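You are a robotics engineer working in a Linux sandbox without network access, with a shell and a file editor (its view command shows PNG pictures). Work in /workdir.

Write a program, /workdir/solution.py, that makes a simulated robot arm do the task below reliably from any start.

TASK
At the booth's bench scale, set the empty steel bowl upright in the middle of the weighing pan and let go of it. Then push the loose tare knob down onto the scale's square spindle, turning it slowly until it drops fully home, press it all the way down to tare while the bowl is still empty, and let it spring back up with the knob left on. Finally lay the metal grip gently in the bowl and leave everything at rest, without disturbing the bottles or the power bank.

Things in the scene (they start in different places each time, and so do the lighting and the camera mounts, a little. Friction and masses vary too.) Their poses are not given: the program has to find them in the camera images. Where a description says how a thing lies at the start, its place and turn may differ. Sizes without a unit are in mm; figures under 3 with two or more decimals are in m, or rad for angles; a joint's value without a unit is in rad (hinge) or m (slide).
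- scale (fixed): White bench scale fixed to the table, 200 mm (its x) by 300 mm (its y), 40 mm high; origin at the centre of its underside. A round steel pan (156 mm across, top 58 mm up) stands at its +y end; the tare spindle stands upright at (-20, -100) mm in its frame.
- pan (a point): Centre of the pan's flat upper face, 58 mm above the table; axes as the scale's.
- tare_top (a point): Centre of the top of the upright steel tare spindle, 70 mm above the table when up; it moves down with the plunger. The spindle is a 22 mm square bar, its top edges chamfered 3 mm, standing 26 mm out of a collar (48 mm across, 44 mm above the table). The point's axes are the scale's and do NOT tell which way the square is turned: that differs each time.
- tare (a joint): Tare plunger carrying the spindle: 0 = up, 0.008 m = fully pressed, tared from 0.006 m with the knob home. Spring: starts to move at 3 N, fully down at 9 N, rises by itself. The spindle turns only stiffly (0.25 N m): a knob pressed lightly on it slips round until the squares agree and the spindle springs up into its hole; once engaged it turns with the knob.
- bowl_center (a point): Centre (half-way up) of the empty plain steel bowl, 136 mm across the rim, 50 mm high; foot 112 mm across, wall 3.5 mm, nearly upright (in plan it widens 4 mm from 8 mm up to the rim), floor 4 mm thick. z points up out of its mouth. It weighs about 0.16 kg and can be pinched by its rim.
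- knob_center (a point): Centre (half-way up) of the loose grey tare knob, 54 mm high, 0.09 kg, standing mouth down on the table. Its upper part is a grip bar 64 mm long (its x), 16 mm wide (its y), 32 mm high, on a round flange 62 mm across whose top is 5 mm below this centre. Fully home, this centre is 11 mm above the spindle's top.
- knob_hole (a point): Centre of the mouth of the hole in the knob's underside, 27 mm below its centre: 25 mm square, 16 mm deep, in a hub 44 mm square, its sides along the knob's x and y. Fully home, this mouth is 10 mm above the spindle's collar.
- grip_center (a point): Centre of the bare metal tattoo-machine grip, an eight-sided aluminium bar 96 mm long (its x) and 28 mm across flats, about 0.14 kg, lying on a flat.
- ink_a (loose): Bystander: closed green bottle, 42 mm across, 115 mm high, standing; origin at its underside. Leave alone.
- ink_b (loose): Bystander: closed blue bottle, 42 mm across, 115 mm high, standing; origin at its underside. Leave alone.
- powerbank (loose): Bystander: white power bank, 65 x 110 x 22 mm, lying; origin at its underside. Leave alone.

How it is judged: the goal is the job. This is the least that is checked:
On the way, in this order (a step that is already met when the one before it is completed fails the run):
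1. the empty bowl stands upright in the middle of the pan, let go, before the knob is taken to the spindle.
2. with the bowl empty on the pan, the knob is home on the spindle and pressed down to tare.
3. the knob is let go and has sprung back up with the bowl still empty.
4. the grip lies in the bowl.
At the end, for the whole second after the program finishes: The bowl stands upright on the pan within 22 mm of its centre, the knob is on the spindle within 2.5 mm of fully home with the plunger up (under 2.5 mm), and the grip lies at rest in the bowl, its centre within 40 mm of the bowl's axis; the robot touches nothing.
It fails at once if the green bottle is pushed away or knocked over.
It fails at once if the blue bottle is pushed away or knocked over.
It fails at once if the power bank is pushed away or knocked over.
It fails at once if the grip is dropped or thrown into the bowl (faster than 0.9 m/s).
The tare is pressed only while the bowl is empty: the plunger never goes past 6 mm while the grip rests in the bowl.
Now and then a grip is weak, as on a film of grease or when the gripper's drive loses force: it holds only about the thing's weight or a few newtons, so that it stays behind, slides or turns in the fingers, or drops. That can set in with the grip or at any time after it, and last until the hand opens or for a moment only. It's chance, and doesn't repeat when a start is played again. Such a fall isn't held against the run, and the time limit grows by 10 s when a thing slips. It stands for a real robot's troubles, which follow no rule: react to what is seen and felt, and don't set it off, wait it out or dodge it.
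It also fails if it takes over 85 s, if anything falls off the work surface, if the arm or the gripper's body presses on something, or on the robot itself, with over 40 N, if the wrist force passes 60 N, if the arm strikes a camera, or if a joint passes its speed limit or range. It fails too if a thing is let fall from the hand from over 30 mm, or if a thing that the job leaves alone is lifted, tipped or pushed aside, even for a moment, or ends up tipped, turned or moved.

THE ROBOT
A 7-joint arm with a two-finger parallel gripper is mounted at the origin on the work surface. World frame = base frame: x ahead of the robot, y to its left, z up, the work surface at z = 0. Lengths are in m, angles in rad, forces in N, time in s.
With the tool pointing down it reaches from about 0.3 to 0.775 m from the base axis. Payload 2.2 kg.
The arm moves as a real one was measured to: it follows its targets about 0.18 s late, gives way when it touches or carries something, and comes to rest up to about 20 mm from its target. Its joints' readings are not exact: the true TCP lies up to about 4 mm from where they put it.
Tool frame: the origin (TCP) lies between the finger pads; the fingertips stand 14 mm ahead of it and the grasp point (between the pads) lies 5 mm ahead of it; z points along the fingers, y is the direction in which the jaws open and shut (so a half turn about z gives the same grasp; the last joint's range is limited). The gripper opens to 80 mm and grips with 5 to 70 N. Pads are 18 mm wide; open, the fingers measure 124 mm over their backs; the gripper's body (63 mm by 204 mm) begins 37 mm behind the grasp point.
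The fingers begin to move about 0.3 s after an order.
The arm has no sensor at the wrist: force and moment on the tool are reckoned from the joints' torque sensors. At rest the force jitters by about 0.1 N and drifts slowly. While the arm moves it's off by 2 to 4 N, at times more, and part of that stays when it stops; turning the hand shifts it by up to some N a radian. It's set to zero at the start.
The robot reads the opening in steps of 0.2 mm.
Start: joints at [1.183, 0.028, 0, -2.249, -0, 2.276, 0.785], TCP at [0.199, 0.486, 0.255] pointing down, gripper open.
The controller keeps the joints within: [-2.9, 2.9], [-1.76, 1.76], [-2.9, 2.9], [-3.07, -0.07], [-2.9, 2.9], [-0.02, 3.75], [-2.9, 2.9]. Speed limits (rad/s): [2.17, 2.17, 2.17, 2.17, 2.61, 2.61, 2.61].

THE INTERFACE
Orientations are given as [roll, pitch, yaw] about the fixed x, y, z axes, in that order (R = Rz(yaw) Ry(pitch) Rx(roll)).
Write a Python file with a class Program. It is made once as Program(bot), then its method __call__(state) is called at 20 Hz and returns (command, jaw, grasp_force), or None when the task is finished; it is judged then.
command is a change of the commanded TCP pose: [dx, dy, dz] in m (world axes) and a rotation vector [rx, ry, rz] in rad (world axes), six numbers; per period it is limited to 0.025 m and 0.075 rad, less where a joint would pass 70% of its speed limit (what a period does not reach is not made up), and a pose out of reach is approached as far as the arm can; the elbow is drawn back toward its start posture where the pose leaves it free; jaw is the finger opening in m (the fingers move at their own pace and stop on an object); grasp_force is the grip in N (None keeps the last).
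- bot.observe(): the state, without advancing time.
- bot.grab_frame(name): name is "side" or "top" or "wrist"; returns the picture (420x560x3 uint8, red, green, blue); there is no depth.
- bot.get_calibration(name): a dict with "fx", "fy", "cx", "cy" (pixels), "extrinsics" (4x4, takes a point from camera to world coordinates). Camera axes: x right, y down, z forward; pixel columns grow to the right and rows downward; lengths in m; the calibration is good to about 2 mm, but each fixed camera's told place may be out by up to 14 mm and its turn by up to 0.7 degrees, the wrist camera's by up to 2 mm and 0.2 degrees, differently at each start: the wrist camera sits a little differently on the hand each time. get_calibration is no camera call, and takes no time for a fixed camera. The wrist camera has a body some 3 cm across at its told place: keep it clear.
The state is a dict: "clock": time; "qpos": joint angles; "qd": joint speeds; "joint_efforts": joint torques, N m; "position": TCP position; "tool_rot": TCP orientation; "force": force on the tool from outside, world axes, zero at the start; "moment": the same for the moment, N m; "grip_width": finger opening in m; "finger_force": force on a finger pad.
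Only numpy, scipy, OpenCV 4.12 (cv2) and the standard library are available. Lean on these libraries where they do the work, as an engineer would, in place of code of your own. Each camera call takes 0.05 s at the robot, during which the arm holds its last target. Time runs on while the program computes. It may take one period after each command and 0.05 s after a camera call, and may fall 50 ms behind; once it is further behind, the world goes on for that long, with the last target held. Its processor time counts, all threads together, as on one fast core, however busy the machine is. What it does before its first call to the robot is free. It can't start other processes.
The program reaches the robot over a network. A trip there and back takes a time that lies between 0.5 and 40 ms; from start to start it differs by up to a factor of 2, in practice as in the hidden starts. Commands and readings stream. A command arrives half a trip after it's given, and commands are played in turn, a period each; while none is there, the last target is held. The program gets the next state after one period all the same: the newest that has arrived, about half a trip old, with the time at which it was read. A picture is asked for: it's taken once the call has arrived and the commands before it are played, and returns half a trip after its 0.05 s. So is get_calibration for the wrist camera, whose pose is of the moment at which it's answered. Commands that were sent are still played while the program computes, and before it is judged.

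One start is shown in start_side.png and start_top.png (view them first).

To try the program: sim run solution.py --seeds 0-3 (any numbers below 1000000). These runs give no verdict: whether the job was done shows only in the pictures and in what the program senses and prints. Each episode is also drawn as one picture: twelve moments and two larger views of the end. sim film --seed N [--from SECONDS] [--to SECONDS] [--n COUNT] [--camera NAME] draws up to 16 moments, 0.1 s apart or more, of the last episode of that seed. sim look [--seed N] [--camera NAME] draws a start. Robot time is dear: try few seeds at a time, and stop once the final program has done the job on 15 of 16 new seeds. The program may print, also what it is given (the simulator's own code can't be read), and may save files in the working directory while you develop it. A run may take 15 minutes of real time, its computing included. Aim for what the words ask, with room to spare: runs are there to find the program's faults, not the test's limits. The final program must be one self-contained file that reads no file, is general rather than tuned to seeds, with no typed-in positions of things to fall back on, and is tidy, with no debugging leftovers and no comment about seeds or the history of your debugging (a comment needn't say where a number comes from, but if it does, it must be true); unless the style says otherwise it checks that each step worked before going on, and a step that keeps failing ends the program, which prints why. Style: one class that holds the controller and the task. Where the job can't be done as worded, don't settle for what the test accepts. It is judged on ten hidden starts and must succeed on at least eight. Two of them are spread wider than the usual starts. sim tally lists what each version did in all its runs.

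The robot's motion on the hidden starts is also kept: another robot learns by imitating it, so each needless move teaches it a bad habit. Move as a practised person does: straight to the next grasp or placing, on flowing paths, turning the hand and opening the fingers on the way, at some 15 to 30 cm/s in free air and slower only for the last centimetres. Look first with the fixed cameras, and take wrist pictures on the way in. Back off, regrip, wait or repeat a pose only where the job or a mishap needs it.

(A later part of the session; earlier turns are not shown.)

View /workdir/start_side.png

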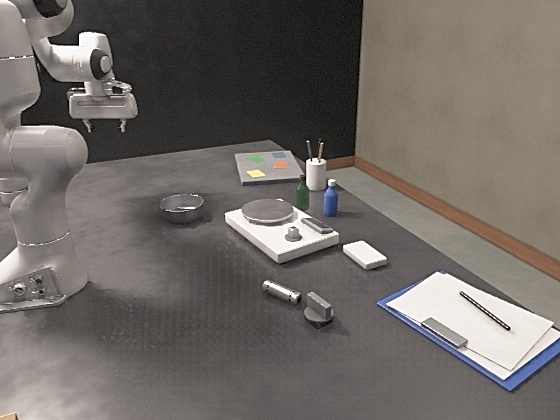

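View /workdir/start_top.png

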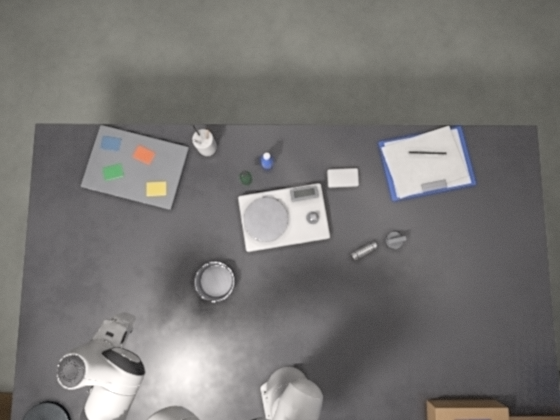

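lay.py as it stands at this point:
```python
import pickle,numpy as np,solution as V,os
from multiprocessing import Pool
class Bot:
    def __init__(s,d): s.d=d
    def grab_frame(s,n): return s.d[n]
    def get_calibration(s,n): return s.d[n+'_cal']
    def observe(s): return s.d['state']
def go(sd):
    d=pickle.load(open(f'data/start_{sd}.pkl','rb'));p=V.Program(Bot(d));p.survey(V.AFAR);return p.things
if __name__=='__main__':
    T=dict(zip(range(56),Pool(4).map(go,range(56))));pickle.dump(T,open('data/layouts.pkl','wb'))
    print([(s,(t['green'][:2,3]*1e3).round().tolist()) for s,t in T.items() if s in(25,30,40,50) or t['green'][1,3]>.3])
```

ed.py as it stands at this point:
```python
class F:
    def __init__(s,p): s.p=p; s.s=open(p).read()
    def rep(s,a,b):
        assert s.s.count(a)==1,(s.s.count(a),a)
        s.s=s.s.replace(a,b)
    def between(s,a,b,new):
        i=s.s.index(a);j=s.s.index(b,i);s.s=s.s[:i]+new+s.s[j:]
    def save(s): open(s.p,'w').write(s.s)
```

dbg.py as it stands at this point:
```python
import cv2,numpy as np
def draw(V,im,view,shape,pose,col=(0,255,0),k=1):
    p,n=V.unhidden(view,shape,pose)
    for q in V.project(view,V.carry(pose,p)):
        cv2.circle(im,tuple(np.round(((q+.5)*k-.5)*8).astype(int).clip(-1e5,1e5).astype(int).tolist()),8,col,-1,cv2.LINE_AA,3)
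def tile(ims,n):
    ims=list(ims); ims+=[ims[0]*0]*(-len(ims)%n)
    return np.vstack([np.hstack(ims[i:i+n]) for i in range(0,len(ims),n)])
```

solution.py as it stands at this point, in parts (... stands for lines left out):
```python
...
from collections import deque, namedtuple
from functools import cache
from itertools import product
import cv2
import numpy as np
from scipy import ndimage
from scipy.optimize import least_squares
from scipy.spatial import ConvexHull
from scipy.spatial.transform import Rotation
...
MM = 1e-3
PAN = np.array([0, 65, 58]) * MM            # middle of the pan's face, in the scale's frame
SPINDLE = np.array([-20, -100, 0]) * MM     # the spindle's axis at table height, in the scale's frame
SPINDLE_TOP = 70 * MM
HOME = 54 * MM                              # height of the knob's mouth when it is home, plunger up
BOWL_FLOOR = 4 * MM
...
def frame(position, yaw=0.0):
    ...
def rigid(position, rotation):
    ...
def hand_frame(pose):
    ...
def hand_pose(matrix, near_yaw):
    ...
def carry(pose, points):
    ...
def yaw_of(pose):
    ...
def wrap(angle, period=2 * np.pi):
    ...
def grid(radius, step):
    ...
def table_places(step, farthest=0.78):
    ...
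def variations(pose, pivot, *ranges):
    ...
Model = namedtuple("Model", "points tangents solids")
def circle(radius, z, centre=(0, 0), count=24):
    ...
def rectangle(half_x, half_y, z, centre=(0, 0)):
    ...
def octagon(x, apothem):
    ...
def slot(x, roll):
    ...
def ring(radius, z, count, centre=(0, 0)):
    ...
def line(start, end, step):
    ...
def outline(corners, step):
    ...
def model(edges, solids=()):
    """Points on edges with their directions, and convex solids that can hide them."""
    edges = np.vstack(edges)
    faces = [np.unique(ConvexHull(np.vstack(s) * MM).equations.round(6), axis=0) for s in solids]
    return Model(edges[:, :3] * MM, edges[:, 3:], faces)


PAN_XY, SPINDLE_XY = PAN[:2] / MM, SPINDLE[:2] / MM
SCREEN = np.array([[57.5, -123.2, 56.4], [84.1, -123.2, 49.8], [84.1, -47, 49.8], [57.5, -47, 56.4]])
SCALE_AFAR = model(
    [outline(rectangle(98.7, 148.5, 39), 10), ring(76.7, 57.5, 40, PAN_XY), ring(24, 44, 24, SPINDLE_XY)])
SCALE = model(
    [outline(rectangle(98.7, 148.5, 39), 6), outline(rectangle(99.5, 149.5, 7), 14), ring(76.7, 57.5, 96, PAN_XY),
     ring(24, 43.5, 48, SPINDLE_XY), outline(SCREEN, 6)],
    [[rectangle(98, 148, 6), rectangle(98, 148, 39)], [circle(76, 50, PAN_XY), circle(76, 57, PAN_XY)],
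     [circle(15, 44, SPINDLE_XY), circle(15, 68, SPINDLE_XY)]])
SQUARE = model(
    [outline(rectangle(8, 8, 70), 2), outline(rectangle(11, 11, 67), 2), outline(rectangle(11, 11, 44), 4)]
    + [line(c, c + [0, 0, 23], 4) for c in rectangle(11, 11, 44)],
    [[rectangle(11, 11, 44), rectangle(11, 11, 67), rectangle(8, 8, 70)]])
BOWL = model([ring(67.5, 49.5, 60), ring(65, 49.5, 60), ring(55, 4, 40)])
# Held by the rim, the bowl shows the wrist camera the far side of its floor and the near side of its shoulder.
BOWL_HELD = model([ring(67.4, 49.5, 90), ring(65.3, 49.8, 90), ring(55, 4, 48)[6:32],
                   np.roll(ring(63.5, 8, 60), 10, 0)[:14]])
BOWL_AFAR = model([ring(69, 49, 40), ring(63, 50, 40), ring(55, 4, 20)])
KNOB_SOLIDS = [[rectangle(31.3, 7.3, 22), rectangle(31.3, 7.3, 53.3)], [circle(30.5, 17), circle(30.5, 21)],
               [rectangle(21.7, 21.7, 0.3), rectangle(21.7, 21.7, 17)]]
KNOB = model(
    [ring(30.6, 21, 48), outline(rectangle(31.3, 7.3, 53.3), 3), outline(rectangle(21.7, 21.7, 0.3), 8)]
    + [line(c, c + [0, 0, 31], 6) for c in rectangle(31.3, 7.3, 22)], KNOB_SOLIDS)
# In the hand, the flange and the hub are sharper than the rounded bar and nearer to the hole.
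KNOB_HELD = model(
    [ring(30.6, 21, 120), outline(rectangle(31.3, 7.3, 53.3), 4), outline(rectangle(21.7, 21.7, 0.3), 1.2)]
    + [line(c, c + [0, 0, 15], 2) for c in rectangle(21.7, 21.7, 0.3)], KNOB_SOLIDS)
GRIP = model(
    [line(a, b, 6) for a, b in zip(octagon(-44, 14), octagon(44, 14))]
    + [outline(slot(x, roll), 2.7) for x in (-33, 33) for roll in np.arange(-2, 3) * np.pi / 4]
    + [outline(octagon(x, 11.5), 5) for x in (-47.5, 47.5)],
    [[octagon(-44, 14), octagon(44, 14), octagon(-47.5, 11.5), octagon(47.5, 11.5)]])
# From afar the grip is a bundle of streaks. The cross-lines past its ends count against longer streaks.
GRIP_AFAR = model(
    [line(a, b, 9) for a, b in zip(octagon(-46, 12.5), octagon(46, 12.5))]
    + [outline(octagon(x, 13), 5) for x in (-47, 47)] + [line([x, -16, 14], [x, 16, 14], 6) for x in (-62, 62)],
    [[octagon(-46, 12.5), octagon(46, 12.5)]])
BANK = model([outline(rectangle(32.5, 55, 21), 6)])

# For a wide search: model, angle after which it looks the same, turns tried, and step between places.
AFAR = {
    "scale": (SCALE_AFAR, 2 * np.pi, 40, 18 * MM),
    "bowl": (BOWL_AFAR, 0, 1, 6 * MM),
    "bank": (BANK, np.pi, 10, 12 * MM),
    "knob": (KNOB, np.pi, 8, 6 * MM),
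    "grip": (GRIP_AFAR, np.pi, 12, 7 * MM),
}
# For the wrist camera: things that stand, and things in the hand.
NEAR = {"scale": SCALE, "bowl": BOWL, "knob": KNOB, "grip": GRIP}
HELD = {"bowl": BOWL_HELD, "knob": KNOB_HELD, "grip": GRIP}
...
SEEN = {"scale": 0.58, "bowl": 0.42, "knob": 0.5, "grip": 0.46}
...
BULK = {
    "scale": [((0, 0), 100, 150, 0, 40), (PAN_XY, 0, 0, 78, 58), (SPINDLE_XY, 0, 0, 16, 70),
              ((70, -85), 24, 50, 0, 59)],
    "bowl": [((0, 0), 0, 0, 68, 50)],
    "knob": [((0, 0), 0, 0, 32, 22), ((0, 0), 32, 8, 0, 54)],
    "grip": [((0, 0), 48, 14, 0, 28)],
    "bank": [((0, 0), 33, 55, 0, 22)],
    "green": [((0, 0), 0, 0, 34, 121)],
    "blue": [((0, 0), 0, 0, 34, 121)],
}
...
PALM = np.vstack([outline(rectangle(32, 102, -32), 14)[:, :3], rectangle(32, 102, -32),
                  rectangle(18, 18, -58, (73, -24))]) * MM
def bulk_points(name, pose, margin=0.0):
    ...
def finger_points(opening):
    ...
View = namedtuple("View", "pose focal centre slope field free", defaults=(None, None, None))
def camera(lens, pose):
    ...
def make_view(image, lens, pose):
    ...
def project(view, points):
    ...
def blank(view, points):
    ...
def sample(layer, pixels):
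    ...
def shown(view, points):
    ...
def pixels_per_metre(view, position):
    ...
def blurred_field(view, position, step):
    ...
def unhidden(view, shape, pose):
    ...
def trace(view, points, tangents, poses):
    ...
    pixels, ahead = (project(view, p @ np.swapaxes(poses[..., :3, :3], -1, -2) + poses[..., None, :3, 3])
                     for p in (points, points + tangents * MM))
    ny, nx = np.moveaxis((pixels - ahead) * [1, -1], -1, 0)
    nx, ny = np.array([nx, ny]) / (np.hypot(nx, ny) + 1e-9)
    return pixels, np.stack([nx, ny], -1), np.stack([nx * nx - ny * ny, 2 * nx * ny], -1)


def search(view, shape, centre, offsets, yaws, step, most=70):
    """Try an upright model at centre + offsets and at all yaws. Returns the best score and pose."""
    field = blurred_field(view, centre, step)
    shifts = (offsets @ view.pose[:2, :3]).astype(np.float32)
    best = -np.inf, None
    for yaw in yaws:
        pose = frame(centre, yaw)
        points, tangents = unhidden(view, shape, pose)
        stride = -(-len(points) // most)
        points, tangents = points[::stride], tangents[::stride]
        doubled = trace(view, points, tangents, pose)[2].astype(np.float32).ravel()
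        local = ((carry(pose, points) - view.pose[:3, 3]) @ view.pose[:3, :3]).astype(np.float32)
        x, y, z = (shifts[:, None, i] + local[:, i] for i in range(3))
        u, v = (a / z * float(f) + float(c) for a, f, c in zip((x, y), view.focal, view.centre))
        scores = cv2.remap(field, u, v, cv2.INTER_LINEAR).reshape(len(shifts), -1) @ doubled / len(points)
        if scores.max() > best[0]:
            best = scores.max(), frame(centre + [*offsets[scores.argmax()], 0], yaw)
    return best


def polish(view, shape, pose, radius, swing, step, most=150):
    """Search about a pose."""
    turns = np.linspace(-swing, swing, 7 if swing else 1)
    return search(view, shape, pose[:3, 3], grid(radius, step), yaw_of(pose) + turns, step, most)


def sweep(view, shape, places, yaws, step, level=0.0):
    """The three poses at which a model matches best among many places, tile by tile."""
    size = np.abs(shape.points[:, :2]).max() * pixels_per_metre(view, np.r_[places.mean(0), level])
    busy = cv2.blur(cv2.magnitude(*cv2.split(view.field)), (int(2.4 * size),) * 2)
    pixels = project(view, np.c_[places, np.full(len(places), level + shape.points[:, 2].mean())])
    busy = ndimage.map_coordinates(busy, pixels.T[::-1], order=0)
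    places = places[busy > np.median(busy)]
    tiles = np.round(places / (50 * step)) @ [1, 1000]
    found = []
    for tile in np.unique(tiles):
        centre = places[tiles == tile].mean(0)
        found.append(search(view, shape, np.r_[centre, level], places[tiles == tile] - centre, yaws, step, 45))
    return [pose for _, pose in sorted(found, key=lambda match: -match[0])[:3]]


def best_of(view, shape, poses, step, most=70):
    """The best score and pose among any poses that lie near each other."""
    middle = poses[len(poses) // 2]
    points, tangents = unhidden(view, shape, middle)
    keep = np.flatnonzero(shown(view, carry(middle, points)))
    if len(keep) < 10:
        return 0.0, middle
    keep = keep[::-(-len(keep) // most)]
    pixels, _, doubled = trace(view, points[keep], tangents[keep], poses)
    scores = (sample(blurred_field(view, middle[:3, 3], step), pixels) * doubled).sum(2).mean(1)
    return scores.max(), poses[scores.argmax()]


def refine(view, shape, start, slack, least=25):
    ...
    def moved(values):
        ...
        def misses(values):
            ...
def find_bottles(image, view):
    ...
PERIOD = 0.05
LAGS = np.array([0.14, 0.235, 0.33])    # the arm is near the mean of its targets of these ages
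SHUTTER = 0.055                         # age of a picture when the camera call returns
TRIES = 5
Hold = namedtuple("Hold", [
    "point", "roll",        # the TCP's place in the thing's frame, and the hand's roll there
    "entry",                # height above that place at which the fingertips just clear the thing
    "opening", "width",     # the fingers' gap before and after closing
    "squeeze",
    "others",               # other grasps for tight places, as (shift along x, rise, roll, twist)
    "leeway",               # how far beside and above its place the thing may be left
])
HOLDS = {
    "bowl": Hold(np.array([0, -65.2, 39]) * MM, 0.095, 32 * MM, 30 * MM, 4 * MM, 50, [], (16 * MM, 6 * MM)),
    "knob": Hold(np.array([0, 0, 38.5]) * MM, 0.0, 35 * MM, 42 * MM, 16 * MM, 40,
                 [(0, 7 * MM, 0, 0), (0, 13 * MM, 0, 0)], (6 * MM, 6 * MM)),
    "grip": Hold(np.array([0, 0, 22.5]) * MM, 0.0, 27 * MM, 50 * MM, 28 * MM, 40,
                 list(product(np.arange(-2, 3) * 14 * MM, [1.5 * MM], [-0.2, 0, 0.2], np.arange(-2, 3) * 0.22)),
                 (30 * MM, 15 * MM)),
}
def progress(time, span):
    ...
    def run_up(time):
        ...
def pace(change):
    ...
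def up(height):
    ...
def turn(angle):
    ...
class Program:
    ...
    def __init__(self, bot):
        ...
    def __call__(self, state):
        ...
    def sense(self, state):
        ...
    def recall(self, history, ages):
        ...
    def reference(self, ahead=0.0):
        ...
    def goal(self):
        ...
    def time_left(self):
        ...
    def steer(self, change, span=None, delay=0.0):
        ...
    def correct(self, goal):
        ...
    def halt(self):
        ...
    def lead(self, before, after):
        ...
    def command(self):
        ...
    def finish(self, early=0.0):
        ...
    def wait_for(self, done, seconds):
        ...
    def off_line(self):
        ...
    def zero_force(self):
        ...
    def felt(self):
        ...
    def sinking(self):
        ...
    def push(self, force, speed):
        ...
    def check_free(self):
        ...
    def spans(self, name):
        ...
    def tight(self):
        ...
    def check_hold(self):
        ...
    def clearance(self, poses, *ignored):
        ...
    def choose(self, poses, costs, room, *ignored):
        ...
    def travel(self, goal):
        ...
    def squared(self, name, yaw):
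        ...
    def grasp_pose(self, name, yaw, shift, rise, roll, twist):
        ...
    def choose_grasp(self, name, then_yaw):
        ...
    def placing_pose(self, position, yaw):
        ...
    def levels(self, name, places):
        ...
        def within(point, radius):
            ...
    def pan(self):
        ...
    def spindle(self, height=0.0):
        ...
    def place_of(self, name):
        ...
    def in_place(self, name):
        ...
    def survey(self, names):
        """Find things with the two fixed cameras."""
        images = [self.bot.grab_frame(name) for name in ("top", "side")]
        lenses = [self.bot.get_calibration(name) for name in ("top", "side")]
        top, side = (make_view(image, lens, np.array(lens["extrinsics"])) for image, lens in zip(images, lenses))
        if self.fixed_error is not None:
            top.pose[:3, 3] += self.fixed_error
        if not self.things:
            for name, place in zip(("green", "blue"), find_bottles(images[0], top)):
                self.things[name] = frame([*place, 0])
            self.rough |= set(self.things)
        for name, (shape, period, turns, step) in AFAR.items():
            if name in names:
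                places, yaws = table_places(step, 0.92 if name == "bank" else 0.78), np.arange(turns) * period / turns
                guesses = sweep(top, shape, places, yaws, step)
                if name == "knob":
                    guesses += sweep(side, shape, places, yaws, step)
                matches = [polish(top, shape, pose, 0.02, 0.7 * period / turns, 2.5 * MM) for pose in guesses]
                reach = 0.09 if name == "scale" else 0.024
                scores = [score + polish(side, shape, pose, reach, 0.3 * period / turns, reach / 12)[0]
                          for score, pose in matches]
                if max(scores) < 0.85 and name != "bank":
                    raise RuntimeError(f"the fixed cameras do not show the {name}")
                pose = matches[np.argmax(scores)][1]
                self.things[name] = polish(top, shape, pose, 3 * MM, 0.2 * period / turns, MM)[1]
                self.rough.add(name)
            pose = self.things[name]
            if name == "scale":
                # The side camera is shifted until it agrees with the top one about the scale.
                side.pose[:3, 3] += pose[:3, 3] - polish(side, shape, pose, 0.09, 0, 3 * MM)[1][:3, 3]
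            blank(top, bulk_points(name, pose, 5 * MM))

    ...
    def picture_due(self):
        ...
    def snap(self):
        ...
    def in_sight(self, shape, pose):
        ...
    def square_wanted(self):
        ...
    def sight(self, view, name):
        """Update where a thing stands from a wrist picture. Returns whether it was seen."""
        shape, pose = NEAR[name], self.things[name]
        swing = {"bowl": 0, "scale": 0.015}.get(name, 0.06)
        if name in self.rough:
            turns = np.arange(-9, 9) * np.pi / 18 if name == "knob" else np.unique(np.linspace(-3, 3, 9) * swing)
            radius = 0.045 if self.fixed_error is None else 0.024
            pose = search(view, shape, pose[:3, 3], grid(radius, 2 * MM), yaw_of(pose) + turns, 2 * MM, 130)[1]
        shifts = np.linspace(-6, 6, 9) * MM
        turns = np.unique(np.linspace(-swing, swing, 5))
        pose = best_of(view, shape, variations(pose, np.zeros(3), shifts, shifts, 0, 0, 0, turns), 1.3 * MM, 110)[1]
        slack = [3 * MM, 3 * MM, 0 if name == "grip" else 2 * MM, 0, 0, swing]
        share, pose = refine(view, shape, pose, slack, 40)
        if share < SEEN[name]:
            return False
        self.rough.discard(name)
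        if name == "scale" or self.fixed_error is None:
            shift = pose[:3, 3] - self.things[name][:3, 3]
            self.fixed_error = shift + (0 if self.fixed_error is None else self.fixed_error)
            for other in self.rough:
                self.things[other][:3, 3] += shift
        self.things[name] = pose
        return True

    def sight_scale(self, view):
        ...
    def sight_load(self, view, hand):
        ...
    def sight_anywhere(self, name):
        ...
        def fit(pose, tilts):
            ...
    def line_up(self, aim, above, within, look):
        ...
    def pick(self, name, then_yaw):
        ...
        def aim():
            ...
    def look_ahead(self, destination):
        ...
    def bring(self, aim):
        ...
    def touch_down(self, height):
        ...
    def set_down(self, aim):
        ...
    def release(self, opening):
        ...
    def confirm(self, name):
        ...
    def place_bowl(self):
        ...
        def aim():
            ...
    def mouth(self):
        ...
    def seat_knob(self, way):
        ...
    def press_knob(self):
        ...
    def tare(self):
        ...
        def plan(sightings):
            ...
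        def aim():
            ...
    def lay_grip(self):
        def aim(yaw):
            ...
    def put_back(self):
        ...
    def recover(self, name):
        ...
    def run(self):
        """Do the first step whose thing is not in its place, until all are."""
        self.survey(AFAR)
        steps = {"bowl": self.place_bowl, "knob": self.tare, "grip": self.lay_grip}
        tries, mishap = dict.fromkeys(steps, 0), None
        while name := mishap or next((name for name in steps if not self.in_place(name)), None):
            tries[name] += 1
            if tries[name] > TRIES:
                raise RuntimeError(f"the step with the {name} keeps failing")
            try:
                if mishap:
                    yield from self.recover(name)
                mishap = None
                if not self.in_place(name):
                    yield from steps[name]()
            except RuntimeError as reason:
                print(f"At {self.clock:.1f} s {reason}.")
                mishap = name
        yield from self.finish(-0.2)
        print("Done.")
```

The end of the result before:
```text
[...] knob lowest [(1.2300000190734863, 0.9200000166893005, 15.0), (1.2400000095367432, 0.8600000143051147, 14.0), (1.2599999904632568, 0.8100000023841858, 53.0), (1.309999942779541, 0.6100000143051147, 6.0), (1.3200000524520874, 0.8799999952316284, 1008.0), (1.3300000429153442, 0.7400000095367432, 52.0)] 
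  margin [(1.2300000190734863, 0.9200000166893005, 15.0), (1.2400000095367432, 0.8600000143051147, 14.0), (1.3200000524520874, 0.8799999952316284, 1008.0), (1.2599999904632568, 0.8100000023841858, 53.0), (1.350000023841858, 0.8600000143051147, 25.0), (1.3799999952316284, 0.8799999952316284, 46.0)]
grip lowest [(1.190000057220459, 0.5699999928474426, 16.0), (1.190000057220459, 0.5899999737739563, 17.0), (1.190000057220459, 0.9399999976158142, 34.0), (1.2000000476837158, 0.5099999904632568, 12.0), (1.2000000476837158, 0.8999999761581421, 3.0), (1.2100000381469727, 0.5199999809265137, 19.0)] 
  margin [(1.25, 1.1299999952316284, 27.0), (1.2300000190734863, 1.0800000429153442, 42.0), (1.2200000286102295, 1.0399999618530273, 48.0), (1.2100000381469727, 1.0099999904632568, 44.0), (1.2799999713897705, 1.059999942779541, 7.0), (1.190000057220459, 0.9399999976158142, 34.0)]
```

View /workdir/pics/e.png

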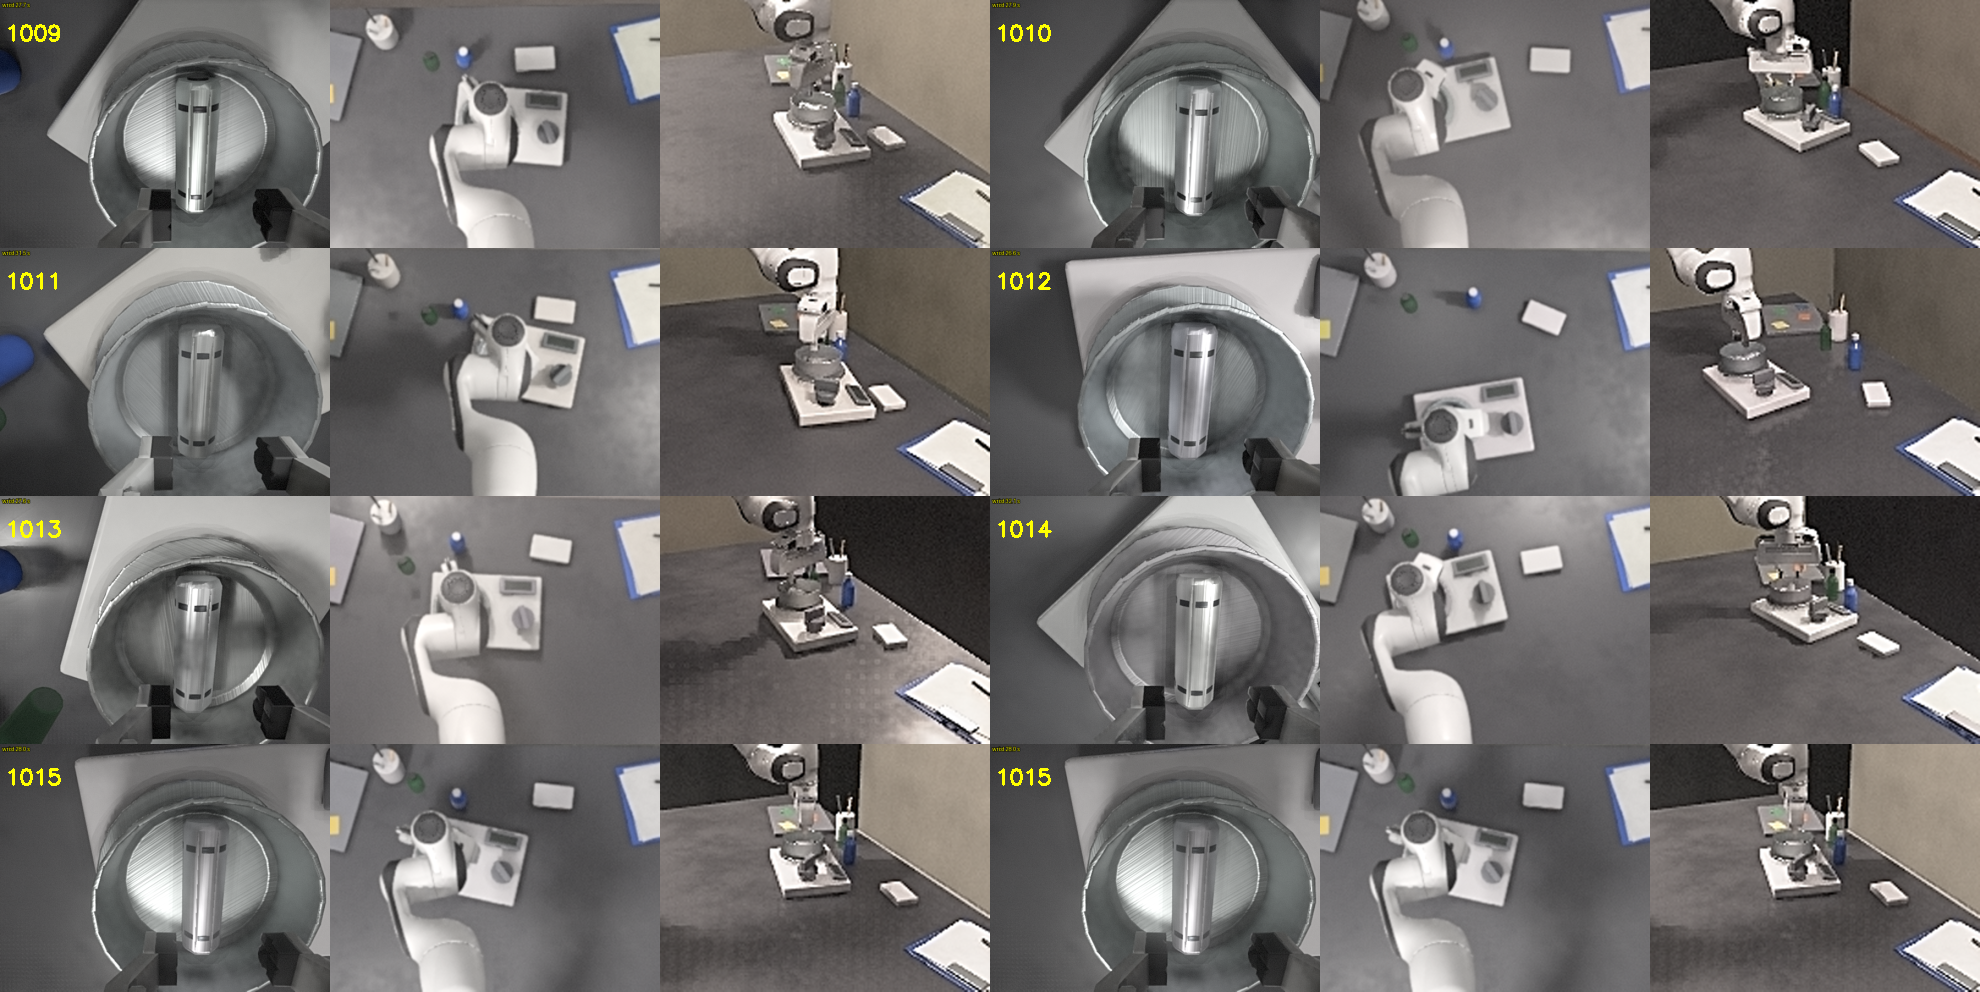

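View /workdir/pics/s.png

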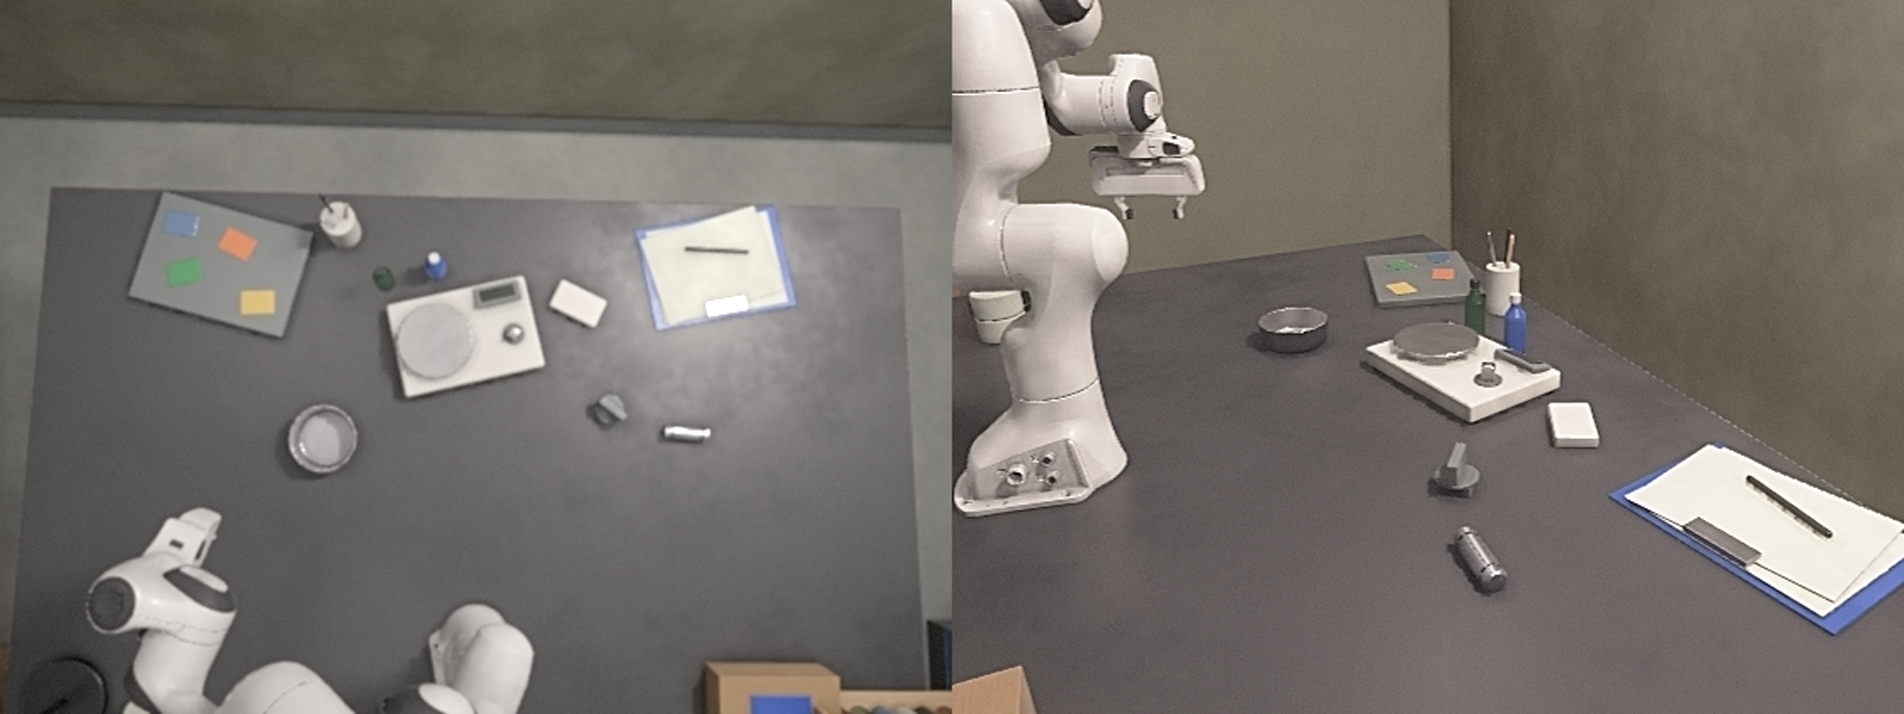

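```bash
cd /workdir && cat > noise.py <<'E'
import pickle,numpy as np,solution as V,sys,cv2,time,os
from lay import Bot
from multiprocessing import Pool
T=pickle.load(open('data/layouts.pkl','rb'))
def go(a):
    sd,k=a;d=pickle.load(open(f'data/start_{sd}.pkl','rb'));r=np.random.default_rng(k)
    for n in('top','side'):
        if k:
            M=np.float32([[1,0,r.uniform(-1,1)],[0,1,r.uniform(-1,1)]])
            im=cv2.warpAffine(d[n].astype(np.float32),M,(560,420),flags=cv2.INTER_CUBIC,borderMode=cv2.BORDER_REPLICATE)
            d[n]=(im+cv2.GaussianBlur(r.normal(0,2.0,im.shape[:2]),(0,0),.6)[...,None]).clip(0,255).astype(np.uint8)
    p=V.Program(Bot(d));L=[];pol=V.polish
    def polish(view,shape,pose,radius,swing,step,most=150):
        q=pol(view,shape,pose,radius,swing,step,most);L.append((shape,radius,q));return q
    V.polish=polish;t=time.process_time()
    try:p.survey(V.AFAR)
    except RuntimeError as e:pass
    t=time.process_time()-t;V.polish=pol;out={}
    for n in('bowl','knob','grip'):
        top=[q for s,rad,q in L if s is V.AFAR[n][0] and rad==.02];side=[q for s,rad,q in L if s is V.AFAR[n][0] and rad==.024]
        out[n]=sorted([(a[0]+b[0],a[0],b[0],*a[1][:2,3]) for a,b in zip(top,side)],reverse=True)
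    return p.things,out,t
if __name__=='__main__':
    if 1008 not in T: T[1008]=go((1008,0))[0];pickle.dump(T,open('data/layouts.pkl','wb'))
    A=[(s,k) for s in T for k in range(1,13 if s==1008 else int(sys.argv[1])+1)];R=Pool(os.cpu_count()).map(go,A);bad=0
    np.set_printoptions(precision=2,suppress=True)
    for (s,k),(th,o,t) in zip(A,R):
        w=[n for n in T[s] if n not in th or np.hypot(*(th[n]-T[s][n])[:2,3])>.025]
        if w: bad+=1;print(s,k,w,np.array(o[w[0]][:2]).tolist() if w[0] in o else th.get(w[0],np.eye(4))[:2,3])
    print('bad',bad,'of',len(A),'cpu %.2f'%np.mean([r[2] for r in R]))
    for n in('bowl','knob','grip'):
        rows=[]
        for (s,k),(th,o,t) in zip(A,R):
            g=[c for c in o[n] if np.hypot(*(c[3:]-T[s][n][:2,3]))<.04];b=[c for c in o[n] if c not in g]
            if g and b: rows.append((g[0][0]-b[0][0],s,g[0][0],*b[0]))
        print(n,'lowest true %.2f'%min(r[2] for r in rows));print(np.array(sorted(rows)[:5]))
E
nproc; time python3 noise.py 3
```

```text
4
1008 5 ['knob', 'grip'] [[0.8740935921669006, 0.5072343945503235, 0.36685919761657715, 0.4585, -0.45], [0.872812032699585, 0.5092909932136536, 0.363521009683609, 0.4585, -0.4495]]
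1008 7 ['knob', 'grip'] [[0.8797245025634766, 0.5075502991676331, 0.3721742331981659, 0.456, -0.447], [0.8790917992591858, 0.507513165473938, 0.3715786337852478, 0.456, -0.4475]]
1008 8 ['knob', 'grip'] [[0.8781927824020386, 0.5109931826591492, 0.3671995997428894, 0.456, -0.4465], [0.877934455871582, 0.5122660994529724, 0.36566832661628723, 0.456, -0.445]]
1008 11 ['knob', 'grip'] [[0.8798084855079651, 0.5130200386047363, 0.36678844690322876, 0.4585, -0.444], [0.8738769292831421, 0.5107850432395935, 0.3630918860435486, 0.4585, -0.445]]
1008 12 ['knob', 'grip'] [[0.8688408732414246, 0.5113438367843628, 0.35749703645706177, 0.456, -0.444], [0.868132472038269, 0.5110225081443787, 0.35710999369621277, 0.456, -0.445]]
bad 5 of 180 cpu 0.82
bowl lowest true 1.00
[[ 0.53 54.    1.01  0.48  0.35  0.13  0.78 -0.16]
 [ 0.54 54.    1.    0.47  0.35  0.12  0.78 -0.15]
 [ 0.54 54.    1.01  0.47  0.35  0.13  0.78 -0.14]
 [ 0.55 35.    1.09  0.54  0.32  0.22  0.74 -0.15]
 [ 0.6  35.    1.08  0.48  0.35  0.13  0.77 -0.14]]
knob lowest true 1.18
[[ 0.22 15.    1.2   0.98  0.53  0.46  0.52 -0.32]
 [ 0.25 15.    1.2   0.95  0.52  0.43  0.52 -0.32]
 [ 0.27 15.    1.18  0.91  0.51  0.4   0.52 -0.33]
 [ 0.38 14.    1.21  0.83  0.51  0.32  0.46 -0.21]
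 [ 0.39 14.    1.22  0.83  0.51  0.32  0.46 -0.2 ]]
grip lowest true 1.15
[[ 0.09 27.    1.21  1.11  0.48  0.63  0.63  0.46]
 [ 0.11 27.    1.22  1.11  0.48  0.63  0.63  0.46]
 [ 0.12 27.    1.23  1.11  0.49  0.63  0.63  0.46]
 [ 0.16 42.    1.22  1.06  0.47  0.59  0.63  0.46]
 [ 0.18 48.    1.2   1.02  0.46  0.56  0.68  0.4 ]]

real	0m42.566s
user	2m35.039s
sys	0m1.799s
```

```bash
cd /workdir && cp solution.py data/solution_v15.txt && python3 - <<'E'
from ed import F
f=F('vis.py')
f.between("def search(","def polish(",'''def scan(view, shape, centre, offsets, yaws, step, most):
    """Scores of an upright model at all yaws (rows) and at centre + offsets (columns)."""
    field = blurred_field(view, centre, step)
    shifts = (offsets @ view.pose[:2, :3]).astype(np.float32)
    scores = []
    for yaw in yaws:
        pose = frame(centre, yaw)
        points, tangents = unhidden(view, shape, pose)
        stride = -(-len(points) // most)
        points, tangents = points[::stride], tangents[::stride]
        doubled = trace(view, points, tangents, pose)[2].astype(np.float32).ravel()
        local = ((carry(pose, points) - view.pose[:3, 3]) @ view.pose[:3, :3]).astype(np.float32)
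        x, y, z = (shifts[:, None, i] + local[:, i] for i in range(3))
        u, v = (a / z * float(f) + float(c) for a, f, c in zip((x, y), view.focal, view.centre))
        scores.append(cv2.remap(field, u, v, cv2.INTER_LINEAR).reshape(len(shifts), -1) @ doubled / len(points))
    return np.array(scores)


def search(view, shape, centre, offsets, yaws, step, most):
    """The best score and pose of a scan."""
    scores = scan(view, shape, centre, offsets, yaws, step, most)
    row, column = np.unravel_index(scores.argmax(), scores.shape)
    return scores[row, column], frame(centre + [*offsets[column], 0], yaws[row])


''')
f.between("def sweep(","def best_of(",'''def sweep(view, shape, places, yaws, step, level=0.0):
    """Among many places, the four best poses of a model that lie apart from each other."""
    size = np.abs(shape.points[:, :2]).max() * pixels_per_metre(view, np.r_[places.mean(0), level])
    busy = cv2.blur(cv2.magnitude(*cv2.split(view.field)), (int(2.4 * size),) * 2)
    pixels = project(view, np.c_[places, np.full(len(places), level + shape.points[:, 2].mean())])
    busy = ndimage.map_coordinates(busy, pixels.T[::-1], order=0)
    places = places[busy >= np.median(busy)]
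    # A model looks much the same from everywhere within a tile.
    tiles = np.round(places / (50 * step)) @ [1, 1000]
    scores = np.zeros((len(yaws), len(places)))
    for tile in np.unique(tiles):
        centre = places[tiles == tile].mean(0)
        scores[:, tiles == tile] = scan(view, shape, np.r_[centre, level], places[tiles == tile] - centre,
                                        yaws, step, 45)
    found = []
    while len(found) < 4 and scores.max() > 0:
        row, column = np.unravel_index(scores.argmax(), scores.shape)
        found.append(frame([*places[column], level], yaws[row]))
        scores[:, np.hypot(*(places - places[column]).T) < 0.04] = 0
    return found


''')
f.save()
f=F('ctl.py')
f.rep("scores = [score + polish(side, shape, pose, reach, 0.3 * period / turns, reach / 12)[0]\n                          for score, pose in matches]\n                if max(scores) < 0.85 and","scores = [1.2 * score + 0.8 * polish(side, shape, pose, reach, 0.3 * period / turns, reach / 12)[0]\n                          for score, pose in matches]\n                if max(scores) < 0.85 and")
f.rep('''        self.survey(AFAR)
        steps''','''        try:
            self.survey(AFAR)
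        except RuntimeError as reason:
            print(f"At first sight {reason}.")
            self.survey(AFAR)
        steps''')
f.save()
E
cat vis.py ctl.py > solution.py; sed -i 's/(a\[0\]+b\[0\],/(1.2*a[0]+.8*b[0],/' noise.py; python3 noise.py 4
```

```text
bad 0 of 236 cpu 0.90
bowl lowest true 1.05
[[   0.07   16.      1.38    1.31    0.65    0.65    0.46    0.39]
 [   0.08   16.      1.38    1.31    0.65    0.66    0.46    0.39]
 [   0.15 1008.      1.4     1.26    0.63    0.63    0.41    0.35]
 [   0.2    53.      1.42    1.22    0.57    0.66    0.48    0.32]
 [   0.21   53.      1.43    1.22    0.58    0.66    0.47    0.32]]
knob lowest true 1.11
[[ 0.14 15.    1.14  1.    0.53  0.46  0.52 -0.32]
 [ 0.16 15.    1.13  0.97  0.52  0.43  0.52 -0.32]
 [ 0.18 15.    1.13  0.95  0.52  0.41  0.52 -0.32]
 [ 0.18 15.    1.11  0.93  0.51  0.4   0.52 -0.33]
 [ 0.32 14.    1.2   0.88  0.52  0.32  0.46 -0.21]]
grip lowest true 1.17
[[ 0.14 27.    1.23  1.08  0.48  0.63  0.63  0.46]
 [ 0.16 27.    1.24  1.09  0.49  0.63  0.63  0.46]
 [ 0.16 27.    1.24  1.08  0.48  0.63  0.63  0.46]
 [ 0.16 27.    1.24  1.08  0.48  0.63  0.63  0.46]
 [ 0.21 42.    1.24  1.03  0.47  0.58  0.64  0.47]]
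```

```bash
cd /workdir && python3 - <<'E'
import numpy as np,noise,cv2,pickle,solution as V
from dbg import *
np.set_printoptions(precision=3,suppress=True)
ims=[]
for s in (16,53,1008,15):
    th,o,t=noise.go((s,1));n='knob' if s==15 else 'bowl';print(s,noise.T[s][n][:2,3]);print(np.array(o[n]))
    d=pickle.load(open(f'data/start_{s}.pkl','rb'));v=V.camera(d['top_cal'],np.array(d['top_cal']['extrinsics']))
    c=V.project(v,th[n][:3,3]).astype(int);im=cv2.resize(d['top'][c[1]-50:c[1]+50,c[0]-50:c[0]+50,::-1],None,fx=4.5,fy=4.5,interpolation=cv2.INTER_CUBIC)
    if n=='bowl':
      for k,col in zip(o[n][:2],((0,255,0),(0,0,255))):
        for p in V.project(v,V.BOWL_AFAR.points+[*k[3:],0]): cv2.circle(im,tuple(((p-c+50.5)*4.5).astype(int)),1,col,-1)
    ims.append(im)
cv2.imwrite('pics/s.png',np.hstack(ims))
E
```

View /workdir/pics/s.png

```text
16 [0.452 0.35 ]
[[ 1.364  0.69   0.67   0.448  0.351]
 [ 1.262  0.641  0.616  0.454  0.388]
 [ 0.511  0.33   0.144  0.72  -0.204]
 [ 0.402  0.257  0.117  0.172  0.605]]
53 [0.483 0.28 ]
[[1.426 0.725 0.694 0.48  0.28 ]
 [1.191 0.57  0.634 0.471 0.319]
 [0.34  0.245 0.058 0.159 0.586]
 [0.336 0.254 0.039 0.186 0.546]]
1008 [0.431 0.316]
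[[ 1.436  0.726  0.706  0.427  0.316]
 [ 1.159  0.617  0.523  0.407  0.351]
 [ 0.537  0.372  0.112  0.732 -0.212]
 [ 0.445  0.308  0.094  0.711 -0.202]]
15 [ 0.581 -0.261]
[[ 1.111  0.412  0.771  0.576 -0.26 ]
 [ 0.931  0.507  0.402  0.521 -0.326]
 [ 0.711  0.272  0.481  0.647  0.402]
 [ 0.628  0.492  0.048  0.228  0.582]
 [ 0.58   0.403  0.12   0.168  0.564]
 [ 0.579  0.156  0.49   0.437  0.365]
 [ 0.53   0.416  0.038  0.207  0.638]
 [ 0.488  0.122  0.427  0.747 -0.147]]
```

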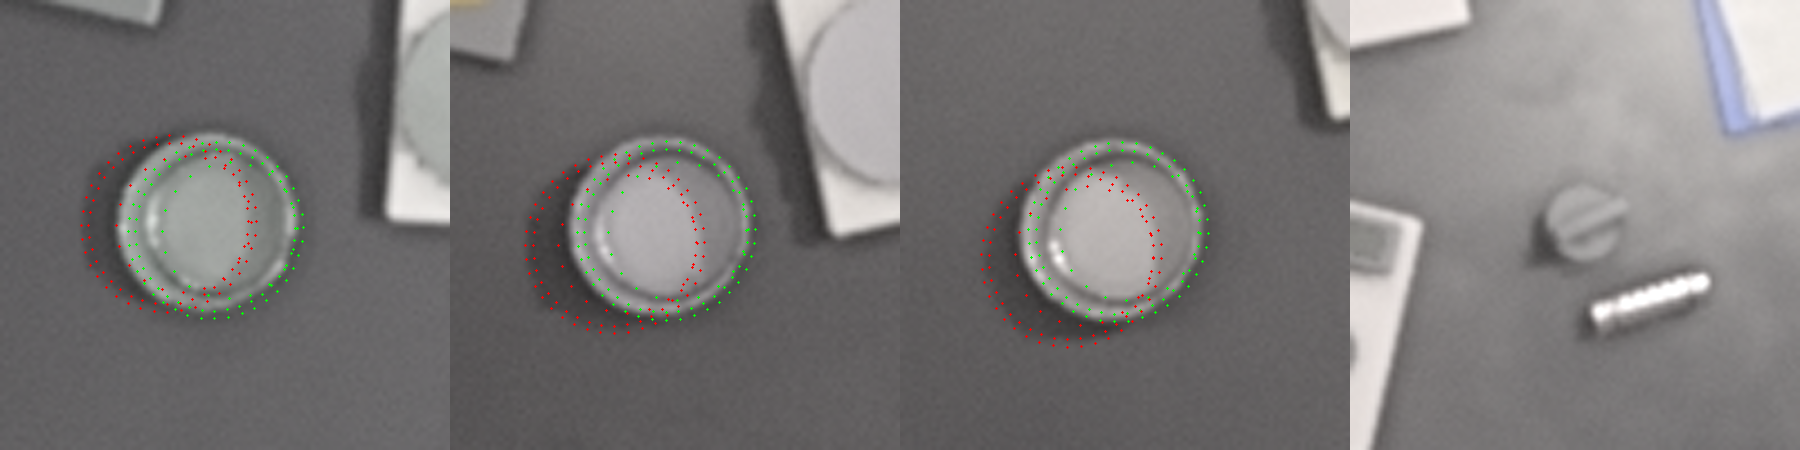

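```bash
cd /workdir && sed -n '/def survey/,/wrist camera$/p' ctl.py; cat > marg.py <<'E'
import pickle,numpy as np,solution as V,sys,cv2,os
from lay import Bot
from multiprocessing import Pool
T=pickle.load(open('data/layouts.pkl','rb'))
def go(a):
    sd,order=a;d=pickle.load(open(f'data/start_{sd}.pkl','rb'));p=V.Program(Bot(d));L=[];pol=V.polish
    V.AFAR={k:V.AFAR[k] for k in order}
    def polish(view,shape,pose,radius,swing,step,most=150):
        q=pol(view,shape,pose,radius,swing,step,most);L.append((shape,radius,q));return q
    V.polish=polish
    try:p.survey(V.AFAR)
    except RuntimeError as e:print(sd,e)
    V.polish=pol;out={}
    for n in('bowl','knob','grip'):
        top=[q for s,rad,q in L if s is V.AFAR[n][0] and rad==.02];side=[q for s,rad,q in L if s is V.AFAR[n][0] and rad==.024]
        out[n]=np.array([(a[0],b[0],np.hypot(*(a[1]-b[1])[:2,3]),np.hypot(*(a[1]-T[sd][n])[:2,3])<.025) for a,b in zip(top,side)])
    return out
if __name__=='__main__':
  np.set_printoptions(precision=2,suppress=True,linewidth=200)
  for order in(['scale','bowl','bank','knob','grip'],['scale','bowl','bank','grip','knob']):
    R=Pool(4).map(go,[(s,order) for s in T]);print(order)
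    for n in('bowl','knob','grip'):
      print(n,'true offsets',np.percentile([c[c[:,3]>0][0,2]*1e3 for c in(r[n] for r in R) if c[:,3].any()],[50,90,100]))
      for wt,pen in((1,0),(1.2,0),(1,5),(1.2,5),(1.2,10)):
        m=[];lo=[]
        for r in R:
            c=r[n];s=wt*c[:,0]+(2-wt)*c[:,1]-pen*c[:,2];g=c[:,3]>0;lo.append(s[g].max(initial=0));m.append(lo[-1]-s[~g].max(initial=0))
        print('  ',wt,pen,np.sort(m)[:5],'low %.2f'%min(lo))
E
python3 marg.py
```

```text
    def survey(self, names):
        """Find things with the two fixed cameras."""
        images = [self.bot.grab_frame(name) for name in ("top", "side")]
        lenses = [self.bot.get_calibration(name) for name in ("top", "side")]
        top, side = (make_view(image, lens, np.array(lens["extrinsics"])) for image, lens in zip(images, lenses))
        if self.fixed_error is not None:
            top.pose[:3, 3] += self.fixed_error
        if not self.things:
            for name, place in zip(("green", "blue"), find_bottles(images[0], top)):
                self.things[name] = frame([*place, 0])
            self.rough |= set(self.things)
        for name, (shape, period, turns, step) in AFAR.items():
            if name in names:
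                places, yaws = table_places(step, 0.92 if name == "bank" else 0.78), np.arange(turns) * period / turns
                guesses = sweep(top, shape, places, yaws, step)
                if name == "knob":
                    guesses += sweep(side, shape, places, yaws, step)
                matches = [polish(top, shape, pose, 0.02, 0.7 * period / turns, 2.5 * MM) for pose in guesses]
                reach = 0.09 if name == "scale" else 0.024
                scores = [1.2 * score + 0.8 * polish(side, shape, pose, reach, 0.3 * period / turns, reach / 12)[0]
                          for score, pose in matches]
                if max(scores) < 0.85 and name != "bank":
                    raise RuntimeError(f"the fixed cameras do not show the {name}")
                pose = matches[np.argmax(scores)][1]
                self.things[name] = polish(top, shape, pose, 3 * MM, 0.2 * period / turns, MM)[1]
                self.rough.add(name)
            pose = self.things[name]
            if name == "scale":
                # The side camera is shifted until it agrees with the top one about the scale.
                side.pose[:3, 3] += pose[:3, 3] - polish(side, shape, pose, 0.09, 0, 3 * MM)[1][:3, 3]
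            blank(top, bulk_points(name, pose, 5 * MM))

    # ----------------------------------------------------------- wrist camera
['scale', 'bowl', 'bank', 'knob', 'grip']
bowl true offsets [13.42 20.4  24.  ]
   1 0 [0.02 0.12 0.14 0.14 0.16] low 1.04
   1.2 0 [0.02 0.14 0.15 0.16 0.16] low 1.09
   1 5 [0.06 0.12 0.12 0.18 0.2 ] low 0.98
   1.2 5 [0.07 0.14 0.15 0.2  0.21] low 1.03
   1.2 10 [0.11 0.13 0.14 0.24 0.24] low 0.96
knob true offsets [ 7.21 16.83 20.4 ]
   1 0 [0.31 0.39 0.44 0.46 0.48] low 1.23
   1.2 0 [0.21 0.34 0.38 0.39 0.43] low 1.16
   1 5 [0.39 0.45 0.51 0.52 0.53] low 1.19
   1.2 5 [0.29 0.4  0.44 0.47 0.48] low 1.12
   1.2 10 [0.36 0.44 0.46 0.47 0.5 ] low 1.07
grip true offsets [10.   16.12 20.  ]
   1 0 [0.12 0.15 0.18 0.19 0.22] low 1.19
   1.2 0 [0.16 0.21 0.22 0.23 0.25] low 1.21
   1 5 [0.05 0.14 0.18 0.23 0.24] low 1.11
   1.2 5 [0.1  0.2  0.22 0.24 0.25] low 1.13
   1.2 10 [0.03 0.2  0.21 0.22 0.26] low 1.04
['scale', 'bowl', 'bank', 'grip', 'knob']
bowl true offsets [13.42 20.4  24.  ]
   1 0 [0.02 0.12 0.14 0.14 0.16] low 1.04
   1.2 0 [0.02 0.14 0.15 0.16 0.16] low 1.09
   1 5 [0.06 0.12 0.12 0.18 0.2 ] low 0.98
   1.2 5 [0.07 0.14 0.15 0.2  0.21] low 1.03
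   1.2 10 [0.11 0.13 0.14 0.24 0.24] low 0.96
knob true offsets [ 7.21 16.83 20.4 ]
   1 0 [0.29 0.46 0.5  0.53 0.53] low 1.23
   1.2 0 [0.32 0.47 0.48 0.51 0.54] low 1.16
   1 5 [0.32 0.51 0.53 0.55 0.58] low 1.19
   1.2 5 [0.35 0.52 0.54 0.55 0.57] low 1.12
   1.2 10 [0.39 0.49 0.5  0.58 0.59] low 1.07
grip true offsets [10.   16.12 20.  ]
   1 0 [0.12 0.15 0.18 0.19 0.22] low 1.19
   1.2 0 [0.16 0.21 0.22 0.23 0.25] low 1.21
   1 5 [0.05 0.14 0.18 0.23 0.24] low 1.11
   1.2 5 [0.1  0.2  0.22 0.24 0.25] low 1.13
   1.2 10 [0.03 0.2  0.21 0.22 0.26] low 1.04
```

```bash
cd /workdir && python3 - <<'E'
from ed import F
f=F('vis.py')
f.rep('''    "knob": (KNOB, np.pi, 8, 6 * MM),
    "grip": (GRIP_AFAR, np.pi, 12, 7 * MM),
''','''    "grip": (GRIP_AFAR, np.pi, 12, 7 * MM),
    "knob": (KNOB, np.pi, 8, 6 * MM),
''')
f.rep("# For a wide search: model, angle after which it looks the same, turns tried, and step between places.","# For a wide search: model, angle after which it looks the same, turns tried, and step between places.\n# The plainest things come first, as each one found is blanked for the rest.")
f.save()
f=F('ctl.py')
f.rep("            radius = 0.045 if self.fixed_error is None else 0.024\n","            # The bowl and the scale are sighted first, and show how far out the fixed cameras are.\n            radius = {\"bowl\": 0.065, \"scale\": 0.05}.get(name, 0.024)\n")
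f.rep("max(scores) < 0.85 and","max(scores, default=0) < 0.85 and")
f.save()
E
cat vis.py ctl.py > solution.py
cat > wide.py <<'E'
import pickle,numpy as np,solution as V,glob,time
r=np.random.default_rng(0);out={'BOWL':[],'SCALE':[]}
for fn in sorted(glob.glob('data/run_*.pkl')):
    L=pickle.load(open(fn,'rb'))
    for N,far in(('BOWL',.058),('SCALE',.044)):
        f=[(j,sh,q) for j,n,sh,q,ld in L['fits'] if n==N and sh>.45]
        if not f: continue
        j,sh,q=f[0];p=L['pics'][j]
        v=V.make_view(p['im'],p['lens'],p['pose']);m=p['view'][5]==0;v.free[m]=0;v.field[m]=0
        for k in range(4):
            P=V.Program.__new__(V.Program);n=N.lower();a=r.uniform(0,7);d=far if k<2 else .012
            g=p['things'][n].copy();g[:2,3]=q[:2,3]+d*np.array([np.cos(a),np.sin(a)]);P.things={n:g};P.rough={n};P.fixed_error=None
            t=time.process_time();ok=P.sight(v,n);t=time.process_time()-t
            pt=V.PAN if n=='scale' else np.zeros(3);e=np.hypot(*(V.carry(P.things[n],pt)-V.carry(q,pt))[:2])*1e3
            out[N].append((ok,e,t))
            if not ok or e>4: print(fn,N,k,ok,'%.0f'%e,'was %.2f'%sh)
for N,o in out.items(): o=np.array(o);print(N,len(o),o[:,0].mean(),'cpu %.3f'%o[:,2].mean())
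E
python3 wide.py; python3 noise.py 2 | grep -i "bad\|^[0-9]"
```

```text
data/run_9.pkl SCALE 1 False 42 was 0.50
data/run_9.pkl SCALE 3 False 10 was 0.50
BOWL 120 1.0 cpu 0.067
SCALE 120 0.9833333333333333 cpu 0.153
bad 0 of 124 cpu 0.92
```

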